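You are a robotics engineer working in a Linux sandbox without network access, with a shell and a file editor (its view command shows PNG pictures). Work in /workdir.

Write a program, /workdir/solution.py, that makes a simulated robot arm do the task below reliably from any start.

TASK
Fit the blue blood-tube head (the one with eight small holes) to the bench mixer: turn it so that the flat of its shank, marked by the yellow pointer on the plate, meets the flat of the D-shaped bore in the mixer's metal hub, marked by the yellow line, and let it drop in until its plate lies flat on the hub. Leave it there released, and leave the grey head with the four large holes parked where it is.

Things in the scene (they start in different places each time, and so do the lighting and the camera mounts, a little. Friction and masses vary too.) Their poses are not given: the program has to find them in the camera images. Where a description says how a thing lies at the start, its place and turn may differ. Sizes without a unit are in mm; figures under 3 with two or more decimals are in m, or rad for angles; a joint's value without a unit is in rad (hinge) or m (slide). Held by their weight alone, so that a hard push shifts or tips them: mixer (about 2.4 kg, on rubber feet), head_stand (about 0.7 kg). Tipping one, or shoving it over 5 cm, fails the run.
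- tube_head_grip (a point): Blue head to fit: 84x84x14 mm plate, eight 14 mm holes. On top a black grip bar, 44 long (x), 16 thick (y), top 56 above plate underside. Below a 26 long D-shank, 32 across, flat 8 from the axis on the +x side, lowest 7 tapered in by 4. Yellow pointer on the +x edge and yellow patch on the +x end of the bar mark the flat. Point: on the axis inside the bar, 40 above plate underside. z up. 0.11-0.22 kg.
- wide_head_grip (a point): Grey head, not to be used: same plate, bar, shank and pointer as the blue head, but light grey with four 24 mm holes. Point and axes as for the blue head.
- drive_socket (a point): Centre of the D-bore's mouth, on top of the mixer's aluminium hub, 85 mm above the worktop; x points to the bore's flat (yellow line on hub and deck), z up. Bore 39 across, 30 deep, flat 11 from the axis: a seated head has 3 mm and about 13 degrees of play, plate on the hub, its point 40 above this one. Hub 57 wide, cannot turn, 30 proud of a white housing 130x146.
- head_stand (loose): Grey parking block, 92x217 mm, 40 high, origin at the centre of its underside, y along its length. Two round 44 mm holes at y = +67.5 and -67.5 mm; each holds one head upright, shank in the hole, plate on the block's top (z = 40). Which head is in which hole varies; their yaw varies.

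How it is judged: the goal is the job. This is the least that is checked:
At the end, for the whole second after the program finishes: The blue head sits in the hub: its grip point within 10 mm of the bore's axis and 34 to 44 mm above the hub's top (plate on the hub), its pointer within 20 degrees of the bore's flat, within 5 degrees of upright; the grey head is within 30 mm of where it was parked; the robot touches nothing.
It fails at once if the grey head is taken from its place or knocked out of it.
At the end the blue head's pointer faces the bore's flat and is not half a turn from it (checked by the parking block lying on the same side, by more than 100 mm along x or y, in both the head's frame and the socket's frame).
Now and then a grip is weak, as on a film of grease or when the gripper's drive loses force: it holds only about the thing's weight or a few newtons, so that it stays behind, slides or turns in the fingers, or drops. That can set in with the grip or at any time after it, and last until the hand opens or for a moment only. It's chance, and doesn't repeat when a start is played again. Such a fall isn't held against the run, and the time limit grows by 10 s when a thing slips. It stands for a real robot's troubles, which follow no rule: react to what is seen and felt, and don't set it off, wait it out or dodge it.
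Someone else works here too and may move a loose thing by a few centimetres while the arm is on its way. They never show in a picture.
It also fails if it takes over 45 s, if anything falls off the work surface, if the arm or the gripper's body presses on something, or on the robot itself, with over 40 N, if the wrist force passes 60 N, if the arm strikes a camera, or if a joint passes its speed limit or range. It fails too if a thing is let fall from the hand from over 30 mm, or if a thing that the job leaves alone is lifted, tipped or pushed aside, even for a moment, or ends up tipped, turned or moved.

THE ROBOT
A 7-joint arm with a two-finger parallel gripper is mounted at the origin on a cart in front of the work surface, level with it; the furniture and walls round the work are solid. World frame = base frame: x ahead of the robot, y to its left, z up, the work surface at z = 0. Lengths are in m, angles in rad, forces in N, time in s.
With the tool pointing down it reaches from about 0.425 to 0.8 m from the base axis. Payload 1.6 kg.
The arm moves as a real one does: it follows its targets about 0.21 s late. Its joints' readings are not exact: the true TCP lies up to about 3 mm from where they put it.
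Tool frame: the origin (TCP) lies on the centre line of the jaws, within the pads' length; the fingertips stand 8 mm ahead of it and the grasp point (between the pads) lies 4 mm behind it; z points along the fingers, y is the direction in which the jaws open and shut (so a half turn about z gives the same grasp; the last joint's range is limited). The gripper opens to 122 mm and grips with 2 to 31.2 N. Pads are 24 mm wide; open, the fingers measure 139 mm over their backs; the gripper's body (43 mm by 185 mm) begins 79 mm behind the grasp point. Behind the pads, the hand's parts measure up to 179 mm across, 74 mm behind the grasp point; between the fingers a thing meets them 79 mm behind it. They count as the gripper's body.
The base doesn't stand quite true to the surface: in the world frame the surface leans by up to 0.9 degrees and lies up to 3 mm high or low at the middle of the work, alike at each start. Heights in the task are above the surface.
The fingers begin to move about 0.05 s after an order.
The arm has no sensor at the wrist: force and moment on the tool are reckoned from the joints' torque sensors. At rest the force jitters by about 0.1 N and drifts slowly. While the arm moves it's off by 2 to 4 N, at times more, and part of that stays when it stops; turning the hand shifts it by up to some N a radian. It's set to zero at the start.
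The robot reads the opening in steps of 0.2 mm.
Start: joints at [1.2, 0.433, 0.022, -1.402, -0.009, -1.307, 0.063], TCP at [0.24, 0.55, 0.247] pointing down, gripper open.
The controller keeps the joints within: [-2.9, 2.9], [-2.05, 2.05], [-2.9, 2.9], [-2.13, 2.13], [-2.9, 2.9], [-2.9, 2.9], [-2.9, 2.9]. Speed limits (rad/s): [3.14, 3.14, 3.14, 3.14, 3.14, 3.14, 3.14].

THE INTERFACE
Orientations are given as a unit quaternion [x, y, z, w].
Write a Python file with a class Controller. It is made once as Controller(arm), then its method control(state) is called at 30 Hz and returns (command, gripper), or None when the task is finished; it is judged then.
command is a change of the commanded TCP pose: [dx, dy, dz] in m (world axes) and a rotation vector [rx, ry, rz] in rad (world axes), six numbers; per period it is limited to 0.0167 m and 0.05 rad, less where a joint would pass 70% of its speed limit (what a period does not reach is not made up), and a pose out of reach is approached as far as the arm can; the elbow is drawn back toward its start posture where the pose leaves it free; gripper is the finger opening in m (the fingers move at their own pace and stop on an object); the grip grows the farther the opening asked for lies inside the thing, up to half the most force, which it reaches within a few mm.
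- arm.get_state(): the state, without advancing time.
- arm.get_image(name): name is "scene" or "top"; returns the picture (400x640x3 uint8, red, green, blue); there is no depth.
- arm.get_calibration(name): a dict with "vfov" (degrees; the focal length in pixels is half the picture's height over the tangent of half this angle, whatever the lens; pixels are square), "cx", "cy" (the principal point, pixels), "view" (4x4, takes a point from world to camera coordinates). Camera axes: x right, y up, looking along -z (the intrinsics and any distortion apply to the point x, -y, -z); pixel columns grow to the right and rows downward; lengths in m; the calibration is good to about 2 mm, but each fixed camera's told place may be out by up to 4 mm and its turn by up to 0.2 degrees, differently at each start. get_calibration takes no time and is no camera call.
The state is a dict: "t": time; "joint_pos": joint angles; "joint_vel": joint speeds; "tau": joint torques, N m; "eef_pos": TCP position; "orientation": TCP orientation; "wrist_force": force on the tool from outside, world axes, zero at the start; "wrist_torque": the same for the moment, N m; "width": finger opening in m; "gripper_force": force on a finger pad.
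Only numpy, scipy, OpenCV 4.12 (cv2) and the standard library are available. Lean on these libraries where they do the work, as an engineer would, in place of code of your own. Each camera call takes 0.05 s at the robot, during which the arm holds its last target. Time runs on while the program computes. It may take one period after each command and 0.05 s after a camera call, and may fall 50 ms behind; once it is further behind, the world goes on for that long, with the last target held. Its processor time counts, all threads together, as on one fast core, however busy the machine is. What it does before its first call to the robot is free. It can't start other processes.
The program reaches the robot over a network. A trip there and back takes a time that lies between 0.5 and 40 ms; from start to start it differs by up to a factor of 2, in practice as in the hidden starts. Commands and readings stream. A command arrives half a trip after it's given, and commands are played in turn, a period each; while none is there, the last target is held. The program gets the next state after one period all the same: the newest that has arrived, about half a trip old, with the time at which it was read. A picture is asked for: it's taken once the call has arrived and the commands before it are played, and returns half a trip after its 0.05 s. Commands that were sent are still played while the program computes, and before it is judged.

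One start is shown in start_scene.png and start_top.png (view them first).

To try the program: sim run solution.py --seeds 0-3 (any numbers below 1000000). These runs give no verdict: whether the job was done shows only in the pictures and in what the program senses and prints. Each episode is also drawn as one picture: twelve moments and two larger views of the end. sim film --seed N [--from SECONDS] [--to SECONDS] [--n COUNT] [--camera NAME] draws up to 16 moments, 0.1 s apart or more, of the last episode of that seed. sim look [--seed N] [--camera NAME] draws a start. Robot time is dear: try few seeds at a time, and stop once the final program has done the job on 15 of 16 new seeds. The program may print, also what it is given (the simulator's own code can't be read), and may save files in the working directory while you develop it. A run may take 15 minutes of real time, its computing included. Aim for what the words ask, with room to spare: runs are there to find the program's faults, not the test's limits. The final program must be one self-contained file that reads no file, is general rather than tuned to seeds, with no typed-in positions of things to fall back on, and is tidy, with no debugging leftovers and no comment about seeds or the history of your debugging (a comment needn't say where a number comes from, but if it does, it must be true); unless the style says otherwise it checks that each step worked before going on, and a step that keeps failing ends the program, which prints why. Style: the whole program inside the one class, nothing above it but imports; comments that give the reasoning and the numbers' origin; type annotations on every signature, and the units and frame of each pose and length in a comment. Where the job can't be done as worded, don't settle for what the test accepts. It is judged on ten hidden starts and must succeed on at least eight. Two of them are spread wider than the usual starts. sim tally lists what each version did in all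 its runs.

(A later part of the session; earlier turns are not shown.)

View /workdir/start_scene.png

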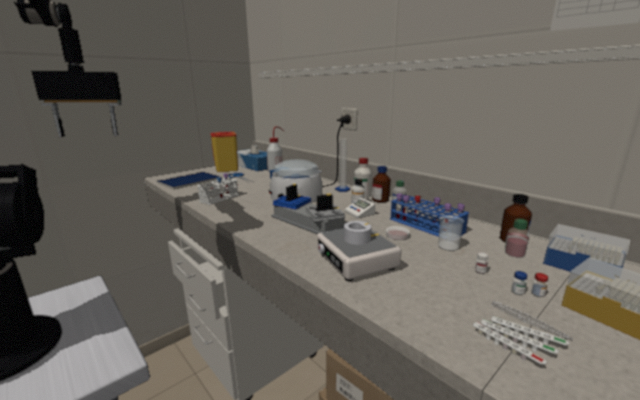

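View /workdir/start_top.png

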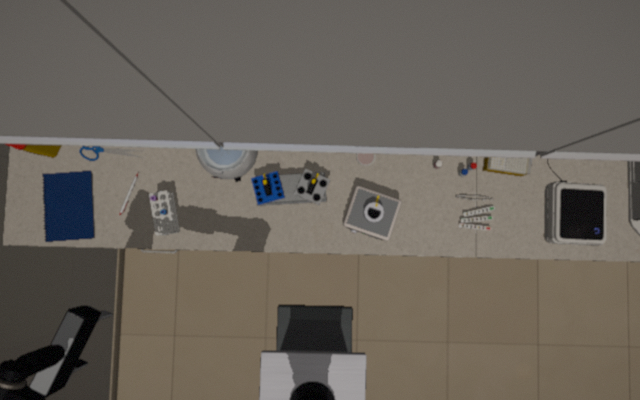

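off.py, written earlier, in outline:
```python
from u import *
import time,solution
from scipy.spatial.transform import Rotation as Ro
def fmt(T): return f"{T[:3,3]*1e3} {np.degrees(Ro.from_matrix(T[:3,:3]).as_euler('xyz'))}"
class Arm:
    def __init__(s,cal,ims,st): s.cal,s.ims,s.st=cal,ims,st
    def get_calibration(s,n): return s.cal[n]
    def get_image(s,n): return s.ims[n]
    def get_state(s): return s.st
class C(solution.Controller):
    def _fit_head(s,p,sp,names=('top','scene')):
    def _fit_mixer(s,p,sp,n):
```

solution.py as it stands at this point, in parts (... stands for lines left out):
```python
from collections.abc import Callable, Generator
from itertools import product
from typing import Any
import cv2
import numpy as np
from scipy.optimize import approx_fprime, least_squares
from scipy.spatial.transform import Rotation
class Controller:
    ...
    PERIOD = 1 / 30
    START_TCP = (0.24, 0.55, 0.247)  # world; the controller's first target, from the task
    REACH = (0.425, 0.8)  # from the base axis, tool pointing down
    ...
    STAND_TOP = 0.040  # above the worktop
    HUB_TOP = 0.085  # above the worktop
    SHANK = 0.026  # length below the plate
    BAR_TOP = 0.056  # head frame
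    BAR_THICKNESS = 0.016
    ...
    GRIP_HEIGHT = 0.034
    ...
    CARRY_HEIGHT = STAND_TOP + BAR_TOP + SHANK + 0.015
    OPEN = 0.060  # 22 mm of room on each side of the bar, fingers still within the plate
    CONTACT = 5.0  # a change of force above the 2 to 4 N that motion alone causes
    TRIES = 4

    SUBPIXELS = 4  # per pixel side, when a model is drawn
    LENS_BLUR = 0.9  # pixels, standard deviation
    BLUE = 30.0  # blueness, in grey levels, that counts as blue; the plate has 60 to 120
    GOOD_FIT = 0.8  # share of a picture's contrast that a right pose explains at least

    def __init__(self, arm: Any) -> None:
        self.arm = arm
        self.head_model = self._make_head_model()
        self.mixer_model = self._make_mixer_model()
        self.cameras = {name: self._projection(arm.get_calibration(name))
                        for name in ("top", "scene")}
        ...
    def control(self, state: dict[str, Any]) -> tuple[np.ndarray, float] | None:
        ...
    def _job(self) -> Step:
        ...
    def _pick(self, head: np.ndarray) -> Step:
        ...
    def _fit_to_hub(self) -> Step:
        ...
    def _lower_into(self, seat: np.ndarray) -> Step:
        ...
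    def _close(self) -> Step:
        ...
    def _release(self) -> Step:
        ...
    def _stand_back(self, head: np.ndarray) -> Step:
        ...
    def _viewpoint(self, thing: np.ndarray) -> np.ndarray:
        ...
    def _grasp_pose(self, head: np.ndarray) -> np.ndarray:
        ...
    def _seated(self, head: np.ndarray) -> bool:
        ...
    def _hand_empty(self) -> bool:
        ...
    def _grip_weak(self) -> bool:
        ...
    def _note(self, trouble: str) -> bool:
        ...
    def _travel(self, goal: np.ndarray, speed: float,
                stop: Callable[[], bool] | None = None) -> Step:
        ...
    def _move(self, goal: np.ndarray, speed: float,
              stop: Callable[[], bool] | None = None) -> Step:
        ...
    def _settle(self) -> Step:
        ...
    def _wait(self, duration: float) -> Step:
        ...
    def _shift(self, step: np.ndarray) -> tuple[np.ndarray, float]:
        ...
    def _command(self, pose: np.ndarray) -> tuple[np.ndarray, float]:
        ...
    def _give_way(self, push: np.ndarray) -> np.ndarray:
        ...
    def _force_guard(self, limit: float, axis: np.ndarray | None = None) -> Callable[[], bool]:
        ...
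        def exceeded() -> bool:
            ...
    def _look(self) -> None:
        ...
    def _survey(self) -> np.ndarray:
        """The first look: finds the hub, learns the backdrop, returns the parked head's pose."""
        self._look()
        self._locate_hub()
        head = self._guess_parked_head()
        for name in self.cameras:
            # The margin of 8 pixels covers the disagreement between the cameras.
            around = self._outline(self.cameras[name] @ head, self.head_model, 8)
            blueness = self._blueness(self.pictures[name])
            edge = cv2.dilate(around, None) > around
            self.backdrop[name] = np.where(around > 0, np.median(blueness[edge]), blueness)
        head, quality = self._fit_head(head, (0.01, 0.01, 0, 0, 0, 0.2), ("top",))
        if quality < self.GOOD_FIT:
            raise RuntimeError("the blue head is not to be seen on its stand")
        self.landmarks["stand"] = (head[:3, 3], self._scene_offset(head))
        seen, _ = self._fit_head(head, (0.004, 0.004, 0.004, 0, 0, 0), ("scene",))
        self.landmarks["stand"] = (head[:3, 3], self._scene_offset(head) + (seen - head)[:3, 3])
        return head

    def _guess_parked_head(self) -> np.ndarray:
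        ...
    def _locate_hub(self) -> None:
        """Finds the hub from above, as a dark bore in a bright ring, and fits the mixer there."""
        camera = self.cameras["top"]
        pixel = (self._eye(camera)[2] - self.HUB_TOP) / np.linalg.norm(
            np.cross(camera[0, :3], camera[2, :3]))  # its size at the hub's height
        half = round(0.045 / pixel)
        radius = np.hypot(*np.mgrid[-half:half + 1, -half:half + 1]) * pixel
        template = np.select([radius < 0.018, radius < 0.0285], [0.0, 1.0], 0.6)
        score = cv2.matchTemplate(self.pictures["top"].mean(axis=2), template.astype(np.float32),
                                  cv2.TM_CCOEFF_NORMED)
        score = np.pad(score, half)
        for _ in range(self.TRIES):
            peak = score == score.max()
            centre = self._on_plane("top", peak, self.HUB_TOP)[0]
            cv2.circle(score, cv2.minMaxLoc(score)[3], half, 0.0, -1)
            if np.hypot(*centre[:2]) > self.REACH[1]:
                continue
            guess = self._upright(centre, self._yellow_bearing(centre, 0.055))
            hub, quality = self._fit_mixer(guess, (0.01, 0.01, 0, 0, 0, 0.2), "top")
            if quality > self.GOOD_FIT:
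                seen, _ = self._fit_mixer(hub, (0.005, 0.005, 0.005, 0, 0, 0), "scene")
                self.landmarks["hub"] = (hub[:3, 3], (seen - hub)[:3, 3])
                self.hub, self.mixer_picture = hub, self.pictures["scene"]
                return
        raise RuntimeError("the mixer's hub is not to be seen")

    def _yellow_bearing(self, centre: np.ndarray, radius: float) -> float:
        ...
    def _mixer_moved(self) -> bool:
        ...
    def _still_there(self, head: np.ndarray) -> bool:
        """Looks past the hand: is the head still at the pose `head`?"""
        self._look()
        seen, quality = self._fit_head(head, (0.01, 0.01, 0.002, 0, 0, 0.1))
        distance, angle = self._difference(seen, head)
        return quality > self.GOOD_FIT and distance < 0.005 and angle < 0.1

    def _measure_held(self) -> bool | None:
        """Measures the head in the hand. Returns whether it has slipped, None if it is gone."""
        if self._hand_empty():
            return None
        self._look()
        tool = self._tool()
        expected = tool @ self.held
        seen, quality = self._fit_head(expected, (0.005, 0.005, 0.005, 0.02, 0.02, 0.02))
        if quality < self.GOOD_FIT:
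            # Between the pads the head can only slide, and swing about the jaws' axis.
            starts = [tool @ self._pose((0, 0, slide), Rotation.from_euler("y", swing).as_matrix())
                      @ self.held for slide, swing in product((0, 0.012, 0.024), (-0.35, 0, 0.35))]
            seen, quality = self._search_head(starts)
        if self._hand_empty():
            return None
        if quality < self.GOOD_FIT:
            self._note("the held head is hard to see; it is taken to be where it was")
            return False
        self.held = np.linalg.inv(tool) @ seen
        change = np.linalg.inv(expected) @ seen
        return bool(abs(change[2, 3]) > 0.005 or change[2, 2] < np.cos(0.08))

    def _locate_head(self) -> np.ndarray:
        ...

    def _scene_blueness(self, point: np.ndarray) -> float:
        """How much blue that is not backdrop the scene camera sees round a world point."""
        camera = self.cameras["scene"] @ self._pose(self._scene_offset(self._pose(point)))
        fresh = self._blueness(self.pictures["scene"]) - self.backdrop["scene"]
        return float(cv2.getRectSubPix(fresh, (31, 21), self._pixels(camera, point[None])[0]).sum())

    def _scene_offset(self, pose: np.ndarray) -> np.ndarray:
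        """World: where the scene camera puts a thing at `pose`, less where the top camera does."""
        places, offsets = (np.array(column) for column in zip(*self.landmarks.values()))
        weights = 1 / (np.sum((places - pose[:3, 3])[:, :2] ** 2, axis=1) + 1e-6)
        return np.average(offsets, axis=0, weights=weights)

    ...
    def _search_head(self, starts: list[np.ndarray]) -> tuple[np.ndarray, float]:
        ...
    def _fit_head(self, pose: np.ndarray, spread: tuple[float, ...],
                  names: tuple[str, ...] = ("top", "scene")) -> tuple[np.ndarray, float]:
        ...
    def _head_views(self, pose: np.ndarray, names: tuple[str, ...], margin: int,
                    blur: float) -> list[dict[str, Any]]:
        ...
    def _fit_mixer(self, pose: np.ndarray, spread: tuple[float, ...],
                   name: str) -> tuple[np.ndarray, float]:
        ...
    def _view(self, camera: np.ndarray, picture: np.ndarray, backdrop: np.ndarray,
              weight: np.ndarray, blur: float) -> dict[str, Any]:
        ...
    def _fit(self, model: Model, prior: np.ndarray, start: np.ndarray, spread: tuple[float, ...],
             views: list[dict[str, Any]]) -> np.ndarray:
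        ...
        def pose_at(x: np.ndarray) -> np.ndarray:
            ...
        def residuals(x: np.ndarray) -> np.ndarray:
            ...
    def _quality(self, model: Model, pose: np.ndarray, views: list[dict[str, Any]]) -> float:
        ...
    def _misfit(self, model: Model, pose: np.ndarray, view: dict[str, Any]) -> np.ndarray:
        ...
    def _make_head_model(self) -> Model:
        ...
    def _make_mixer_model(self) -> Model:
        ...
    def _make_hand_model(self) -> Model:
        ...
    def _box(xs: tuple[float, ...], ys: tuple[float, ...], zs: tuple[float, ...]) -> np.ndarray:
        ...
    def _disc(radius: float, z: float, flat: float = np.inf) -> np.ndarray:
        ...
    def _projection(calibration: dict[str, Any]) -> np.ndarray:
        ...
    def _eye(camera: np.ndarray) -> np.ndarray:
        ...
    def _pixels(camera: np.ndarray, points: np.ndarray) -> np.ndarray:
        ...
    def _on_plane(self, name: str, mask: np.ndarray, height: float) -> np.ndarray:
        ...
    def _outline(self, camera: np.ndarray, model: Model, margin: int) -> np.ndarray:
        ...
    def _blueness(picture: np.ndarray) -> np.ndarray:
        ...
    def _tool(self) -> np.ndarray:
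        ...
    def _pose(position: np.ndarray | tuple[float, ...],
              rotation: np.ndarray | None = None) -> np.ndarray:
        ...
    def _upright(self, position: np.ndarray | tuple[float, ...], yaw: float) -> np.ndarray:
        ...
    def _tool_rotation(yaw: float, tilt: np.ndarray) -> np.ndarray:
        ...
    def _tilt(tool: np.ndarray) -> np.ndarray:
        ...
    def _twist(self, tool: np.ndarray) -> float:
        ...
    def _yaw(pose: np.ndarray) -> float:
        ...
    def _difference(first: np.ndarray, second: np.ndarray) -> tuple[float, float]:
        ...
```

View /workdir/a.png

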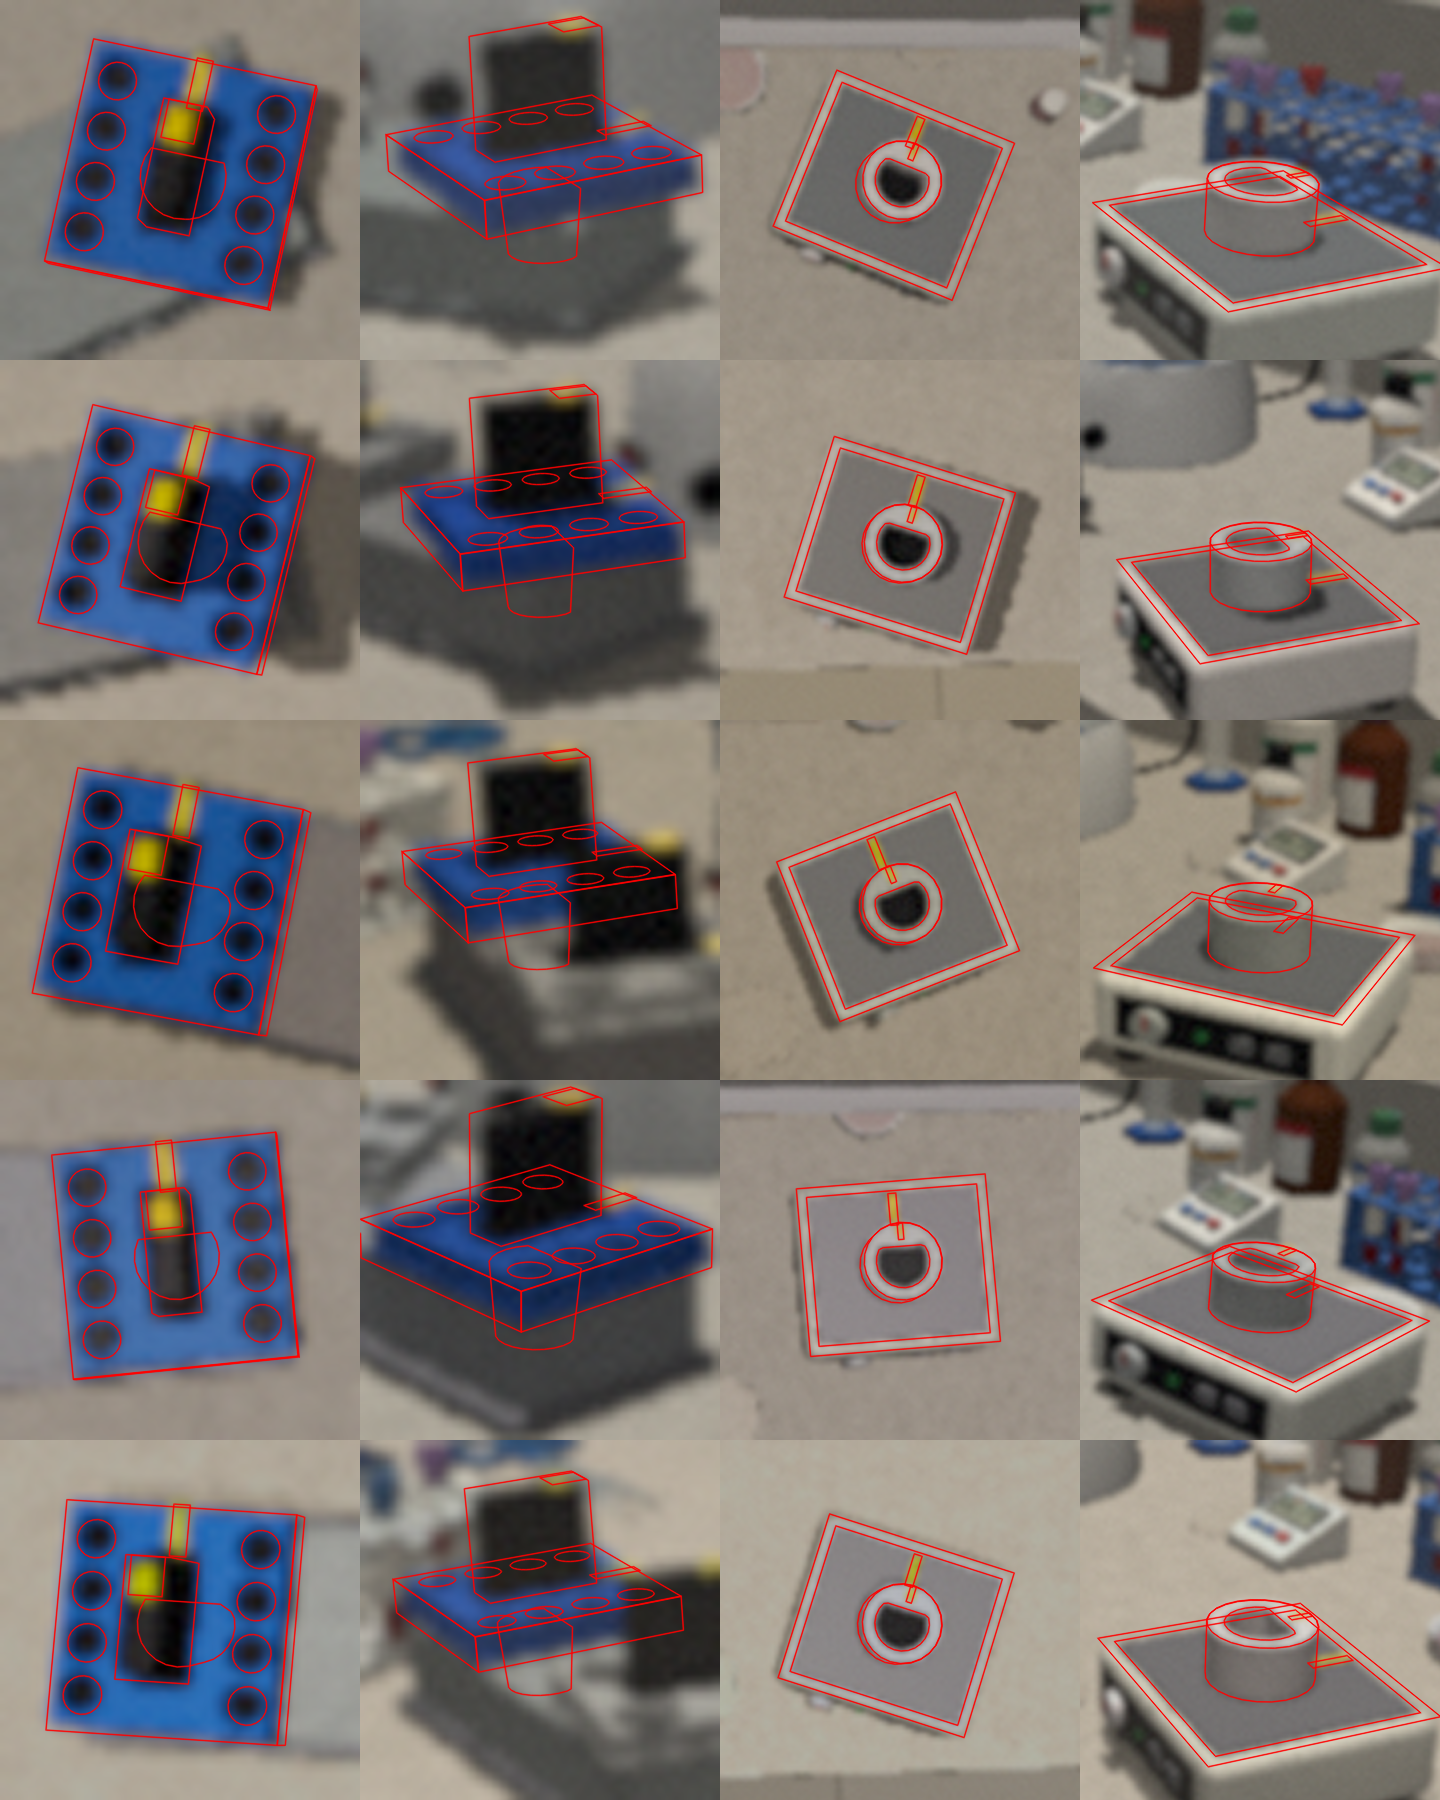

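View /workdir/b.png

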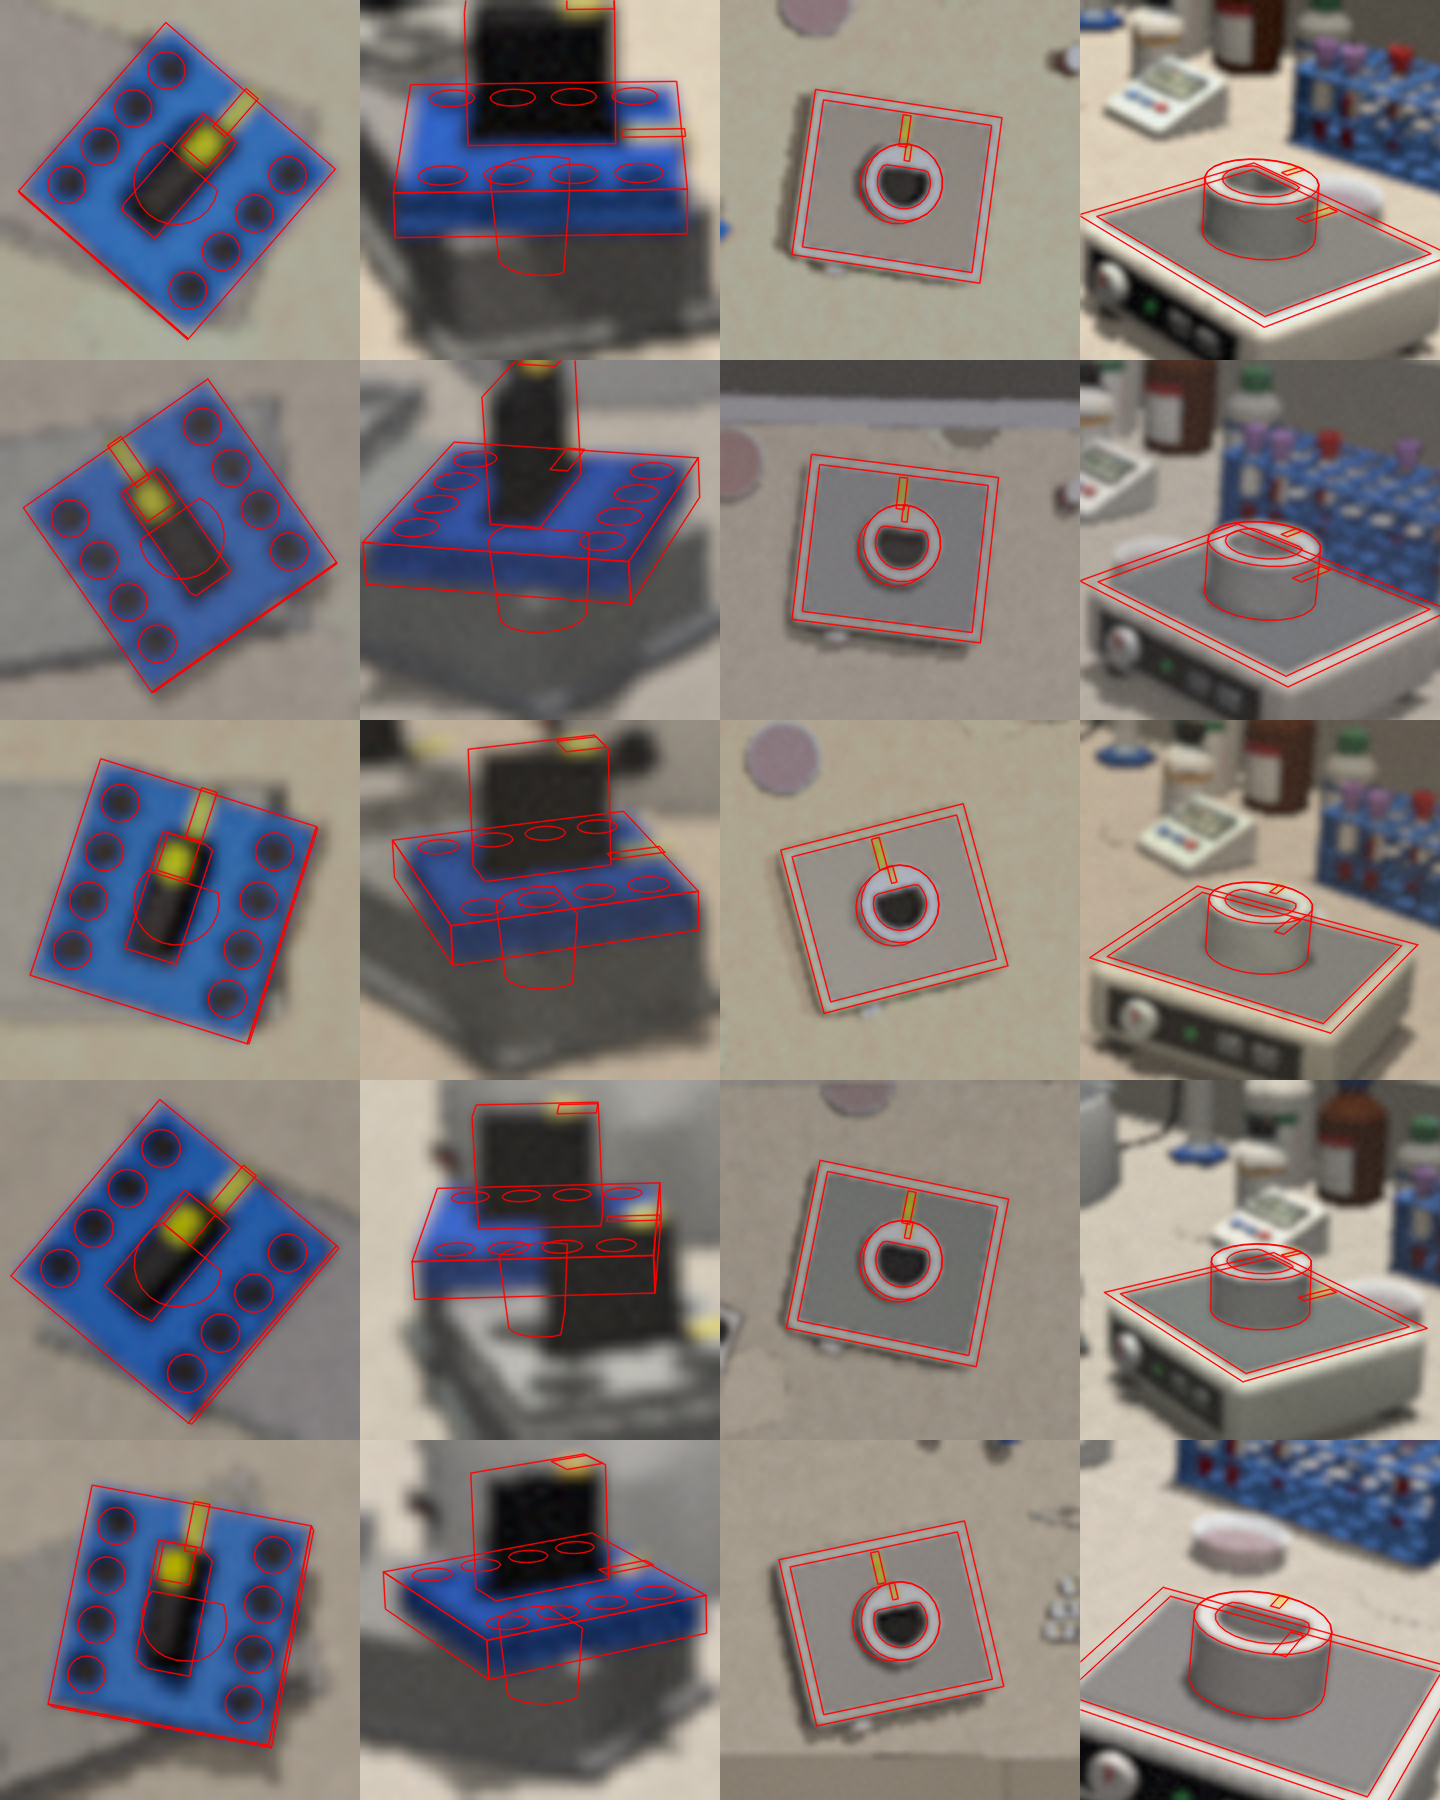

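```bash
cd /workdir; cat > g.py <<'E'
from off import *
for gam,blur in ((1,.7),(1,.9),(1,1.1),(1.5,.9),(2.2,.7),(2.2,.9),(2.2,1.1)):
    Q=[]
    for k in (0,3,5,7,9):
        d=load(k)
        c=C(Arm({n:d['c'+n] for n in('top','scene')},{n:d[n][0] for n in('top','scene')},d['state']));c.verbose=False
        h=c._survey(); c.LENS_BLUR=blur
        for n in c.pictures: c.pictures[n]=(150*(c.pictures[n]/150)**gam).astype(np.float32)
        Q.append([c._fit_mixer(c.hub,(.01,.01,0,0,0,.1),'top')[1],c._fit_mixer(c._pose(c._scene_offset(c.hub))@c.hub,(.005,.005,.005,0,0,0),'scene')[1],c._fit_head(h,(.01,.01,0,0,0,.1),('top',))[1],c._fit_head(h,(.01,.01,0.01,0,0,0),('scene',))[1]])
    print(gam,blur,np.mean(Q,0)*1000)
E
OMP_NUM_THREADS=1 python3 g.py
```

```text
1 0.7 [924.7 915.8 946.2 916.3]
1 0.9 [928.1 919.9 948.1 929.7]
1 1.1 [923.9 914.9 940.4 933. ]
1.5 0.9 [929.3 919.6 948.6 926.8]
2.2 0.7 [927.3 910.5 939.3 882.4]
2.2 0.9 [921.2 913.7 940.3 885.8]
2.2 1.1 [904.7 911.2 931.8 879.8]
```

```bash
cd /workdir; python3 - <<'E'
s=open('solution.py').read()
s=s.replace('''        self.landmarks["stand"] = (head[:3, 3], self._scene_offset(head))
        seen, _ = self._fit_head(head, (0.004, 0.004, 0.004, 0, 0, 0), ("scene",))
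        self.landmarks["stand"] = (head[:3, 3], self._scene_offset(head) + (seen - head)[:3, 3])
''','''        seen, _ = self._fit_head(head, (0.004, 0.004, 0.004, 0, 0, 0), ("scene",))
        self._set_landmark("stand", head, self._scene_offset(head) + (seen - head)[:3, 3])
''')
s=s.replace('''self.landmarks["hub"] = (hub[:3, 3], (seen - hub)[:3, 3])''','''self._set_landmark("hub", hub, (seen - hub)[:3, 3])''')
s=s.replace('''    def _scene_offset(self''','''    def _set_landmark(self, name: str, pose: np.ndarray, offset: np.ndarray) -> None:
        """Keeps the scene camera's world offset at `pose`, but for the unsure part along its ray."""
        ray = pose[:3, 3] - self._eye(self.cameras["scene"])
        self.landmarks[name] = (pose[:3, 3], offset - ray * (offset @ ray) / (ray @ ray))

    def _scene_offset(self''')
s=s.replace('''    GOOD_FIT = 0.8  # share of a picture's contrast that a right pose explains at least
''','''    # Share of the pictures' contrast that a right pose explains at least: in plain view, and
    # with the thing partly hidden.
    GOOD_FIT = 0.8
    FAIR_FIT = 0.5
''')
s=s.replace("return quality > self.GOOD_FIT and distance","return quality > self.FAIR_FIT and distance")
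s=s.replace('''        if quality < self.GOOD_FIT:
            self._note("the held''','''        if quality < self.FAIR_FIT:
            self._note("the held''')
s=s.replace('''        if quality < self.GOOD_FIT:
            raise RuntimeError("the blue head's pose''','''        if quality < self.FAIR_FIT:
            raise RuntimeError("the blue head's pose''')
open('solution.py','w').write(s)
E
cat > off2.py <<'E'
from off import *
import sys
o=[]
for f in ('log/e0.pkl','log/e1.pkl'):
    cal,pics,log=pickle.load(open(f,'rb'))
    a=Arm(cal,pics[0][2],pics[0][1]);c=C(a);h=c._survey();print('   offs',[v[1]*1e3 for v in c.landmarks.values()])
    for tag,st,ims in pics[1:]:
        a.ims,a.st=ims,st;c.state=st;print(tag,fmt(c._tool()))
        if tag in('hover','low'): print(c._still_there(h))
        if tag=='grip': c.held=np.linalg.inv(c._tool())@h; print(fmt(c.held))
        if tag in('lift','over','in'):
            print(c._measure_held(),fmt(c.held),c._mixer_moved())
            o.append(np.hstack([overlay(c,c.head_model,c._tool()@c.held,n,25,7) for n in cal]))
        if tag=='away':
            h=c._locate_head();print(fmt(np.linalg.inv(c.hub)@h),c._seated(h))
cv2.imwrite('a.png',np.hstack([np.vstack(o[:3]),np.vstack(o[3:])]))
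E
OMP_NUM_THREADS=1 python3 off2.py
```

View /workdir/a.png

```text
   mixer top [ 613.  -130.6   85. ] [  0.    0.  -12.4] d [ 1.3 -0.6  0. ] q 0.958 t 0.21
   mixer scene [ 609.  -132.3   85.7] [  0.    0.  -12.4] d [-4.  -1.6  0.7] q 0.916 t 0.20
   head ('top',) [612.  158.4  40. ] [  0.    0.  -40.4] d [-0.   0.4  0. ] q 0.932 t 0.13
   head ('scene',) [615.1 161.3  37.5] [  0.    0.  -40.4] d [ 3.1  2.9 -2.5] q 0.645 t 0.08
   offs [array([-1.1,  0.8, -0.8]), array([-0.8, -0.1, -1.7])]
hover [613.3 160.3 142.7] [179.7  -0.2 -41.3]
   head ('top', 'scene') [612.6 158.5  38.9] [  0.    0.  -40.3] d [ 0.5  0.1 -1.1] q 0.853 t 0.25
True
low [613.6 159.6  75.7] [179.7  -0.3 -41.4]
   head ('top', 'scene') [612.4 158.1  38. ] [  0.    0.  -39.6] d [ 0.4 -0.3 -2. ] q 0.866 t 0.26
True
grip [613.6 159.6  76.3] [179.7  -0.3 -41.4]
[-0.6  1.8 36.3] [-179.7   -0.3   -0.9]
lift [613.6 159.6 162.7] [179.7  -0.3 -41.4]
   head ('top', 'scene') [613.9 160.4 125.6] [ -0.4   1.1 -40.2] d [ 2.   2.  -0.8] q 0.884 t 0.25
False [-0.4 -1.  37.1] [179.9  -1.4  -1.2] False
over [ 614.4 -128.2  164.2] [179.8  -0.3 -12.8]
   head ('top', 'scene') [ 616.4 -127.2  131.7] [ 2.7  1.  -8.7] d [2.1 0.1 4.6] q 0.728 t 0.34
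   head ('top', 'scene') [ 616.2 -127.3  131.8] [ 2.8  0.8 -9.2] d [1.9 0.1 4.7] q 0.729 t 0.34
   head ('top', 'scene') [ 619.9 -125.3  130.5] [ 4.   0.9 -7. ] d [-6.8  4.8  1.2] q 0.720 t 0.57
   head ('top', 'scene') [ 618.6 -125.9  131. ] [ 3.9  0.7 -7.6] d [ 4.2  1.5 15.9] q 0.721 t 0.52
   head ('top', 'scene') [ 619.6 -125.6  130.6] [ 3.6  0.7 -7.9] d [-7.2  4.6 13.4] q 0.724 t 0.54
False [ 1.5 -1.5 32.4] [-177.    -1.1   -3.6] False
in [ 614.1 -130.8  119.6] [179.6  -0.4 -12.9]
   head ('top', 'scene') [ 617.3 -128.8   85.1] [ 2.4  1.1 -6.8] d [ 1.4  1.1 -2. ] q 0.722 t 0.39
   head ('top', 'scene') [ 616.1 -129.    85.5] [ 0.5  1.6 -7.9] d [ 0.1  1.  -1.6] q 0.737 t 0.40
   head ('top', 'scene') [ 614.8 -130.8   86.1] [ 3.6 -0.2 -8. ] d [-1.3 -0.8 11. ] q 0.712 t 0.36
   head ('top', 'scene') [ 616.3 -129.8   85.7] [ 3.   0.7 -7.1] d [-10.4   2.6  -4. ] q 0.718 t 0.35
   head ('top', 'scene') [ 616.1 -128.6   85.6] [ 1.1  1.4 -7.9] d [-10.6   3.8   7.9] q 0.733 t 0.48
False [ 1.3 -2.5 34. ] [-179.   -2.   -5.] False
open [ 615.6 -126.5  113.4] [179.8  -0.3 -12.5]
up [ 614.8 -128.6  193. ] [179.7  -0.2 -12.8]
away [495.1 -79.2 193.7] [179.7  -0.3 -12.8]
   head ('top', 'scene') [ 615.3 -128.3   85.4] [ -1.7   0.4 -12.9] d [-0.7  0.   0.4] q 0.939 t 0.45
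[1.7 2.7 0.4] [-1.7  0.4 -0.5] True
   mixer top [ 670.3 -212.    85. ] [ 0.   0.  -5.8] d [2.  0.1 0. ] q 0.922 t 0.14
   mixer scene [ 651.9 -219.4   98.8] [ 0.   0.  -5.8] d [-18.3  -7.4  13.8] q 0.628 t 0.24
   head ('top',) [550.   71.7  40. ] [ 0.   0.  36.4] d [-0.1 -0.2  0. ] q 0.959 t 0.11
   head ('scene',) [551.5  70.9  37. ] [ 0.   0.  36.4] d [ 1.5 -0.8 -3. ] q 0.938 t 0.12
   offs [array([-0.4,  4.2,  4.4]), array([-0.2,  1.4,  2.4])]
hover [551.1  73.8 143.6] [179.8  -0.3  36.4]
   head ('top', 'scene') [550.7  72.6  40. ] [ 0.   0.  37.4] d [ 0.7  0.9 -0. ] q 0.916 t 0.27
True
low [551.7  73.2  76.5] [179.7  -0.3  36.3]
   head ('top', 'scene') [551.3  72.8  40.4] [ 0.   0.  37.2] d [1.3 1.2 0.4] q 0.925 t 0.18
True
grip [551.6  73.1  74.7] [179.8  -0.2  36.3]
[-2.3  0.1 34.6] [-179.8   -0.2   -0.1]
lift [551.5  73.2 162.7] [179.8  -0.2  36.3]
   head ('top', 'scene') [552.7  73.5 129.4] [-1.2 -1.1 36.4] d [2.9 1.7 1.3] q 0.934 t 0.30
False [ 1.1  0.4 33.3] [179.    0.8  -0.1] False
over [ 671.3 -209.2  163.3] [179.7  -0.3  -7. ]
   head ('top', 'scene') [ 675.6 -210.8  126.2] [-0.2 -0.4 -5.2] d [ 3.1 -0.9 -3.8] q 0.818 t 0.27
False [ 4.2  0.9 37.2] [-179.9    0.1   -1.8] False
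in [ 672.3 -210.   112.9] [179.7  -0.4  -7. ]
   head ('top', 'scene') [ 676.5 -211.8   85. ] [-1.5 -0.1 -5.3] d [-0.2 -0.2  9.3] q 0.817 t 0.43
True [ 4.2  1.2 27.9] [178.8  -0.3  -1.8] False
open [ 671.  -209.4  111.1] [179.7  -0.1  -7. ]
up [ 671.2 -209.7  192.2] [179.7  -0.2  -7.1]
away [ 551.6 -160.   193.1] [179.7  -0.3  -7.1]
   head ('top', 'scene') [ 671.2 -213.6   84.2] [-2.1  1.1 -6.6] d [-0.6 -0.8 -0.8] q 0.943 t 0.25
[ 1.1 -1.4 -0.8] [-2.1  1.1 -0.8] True
```

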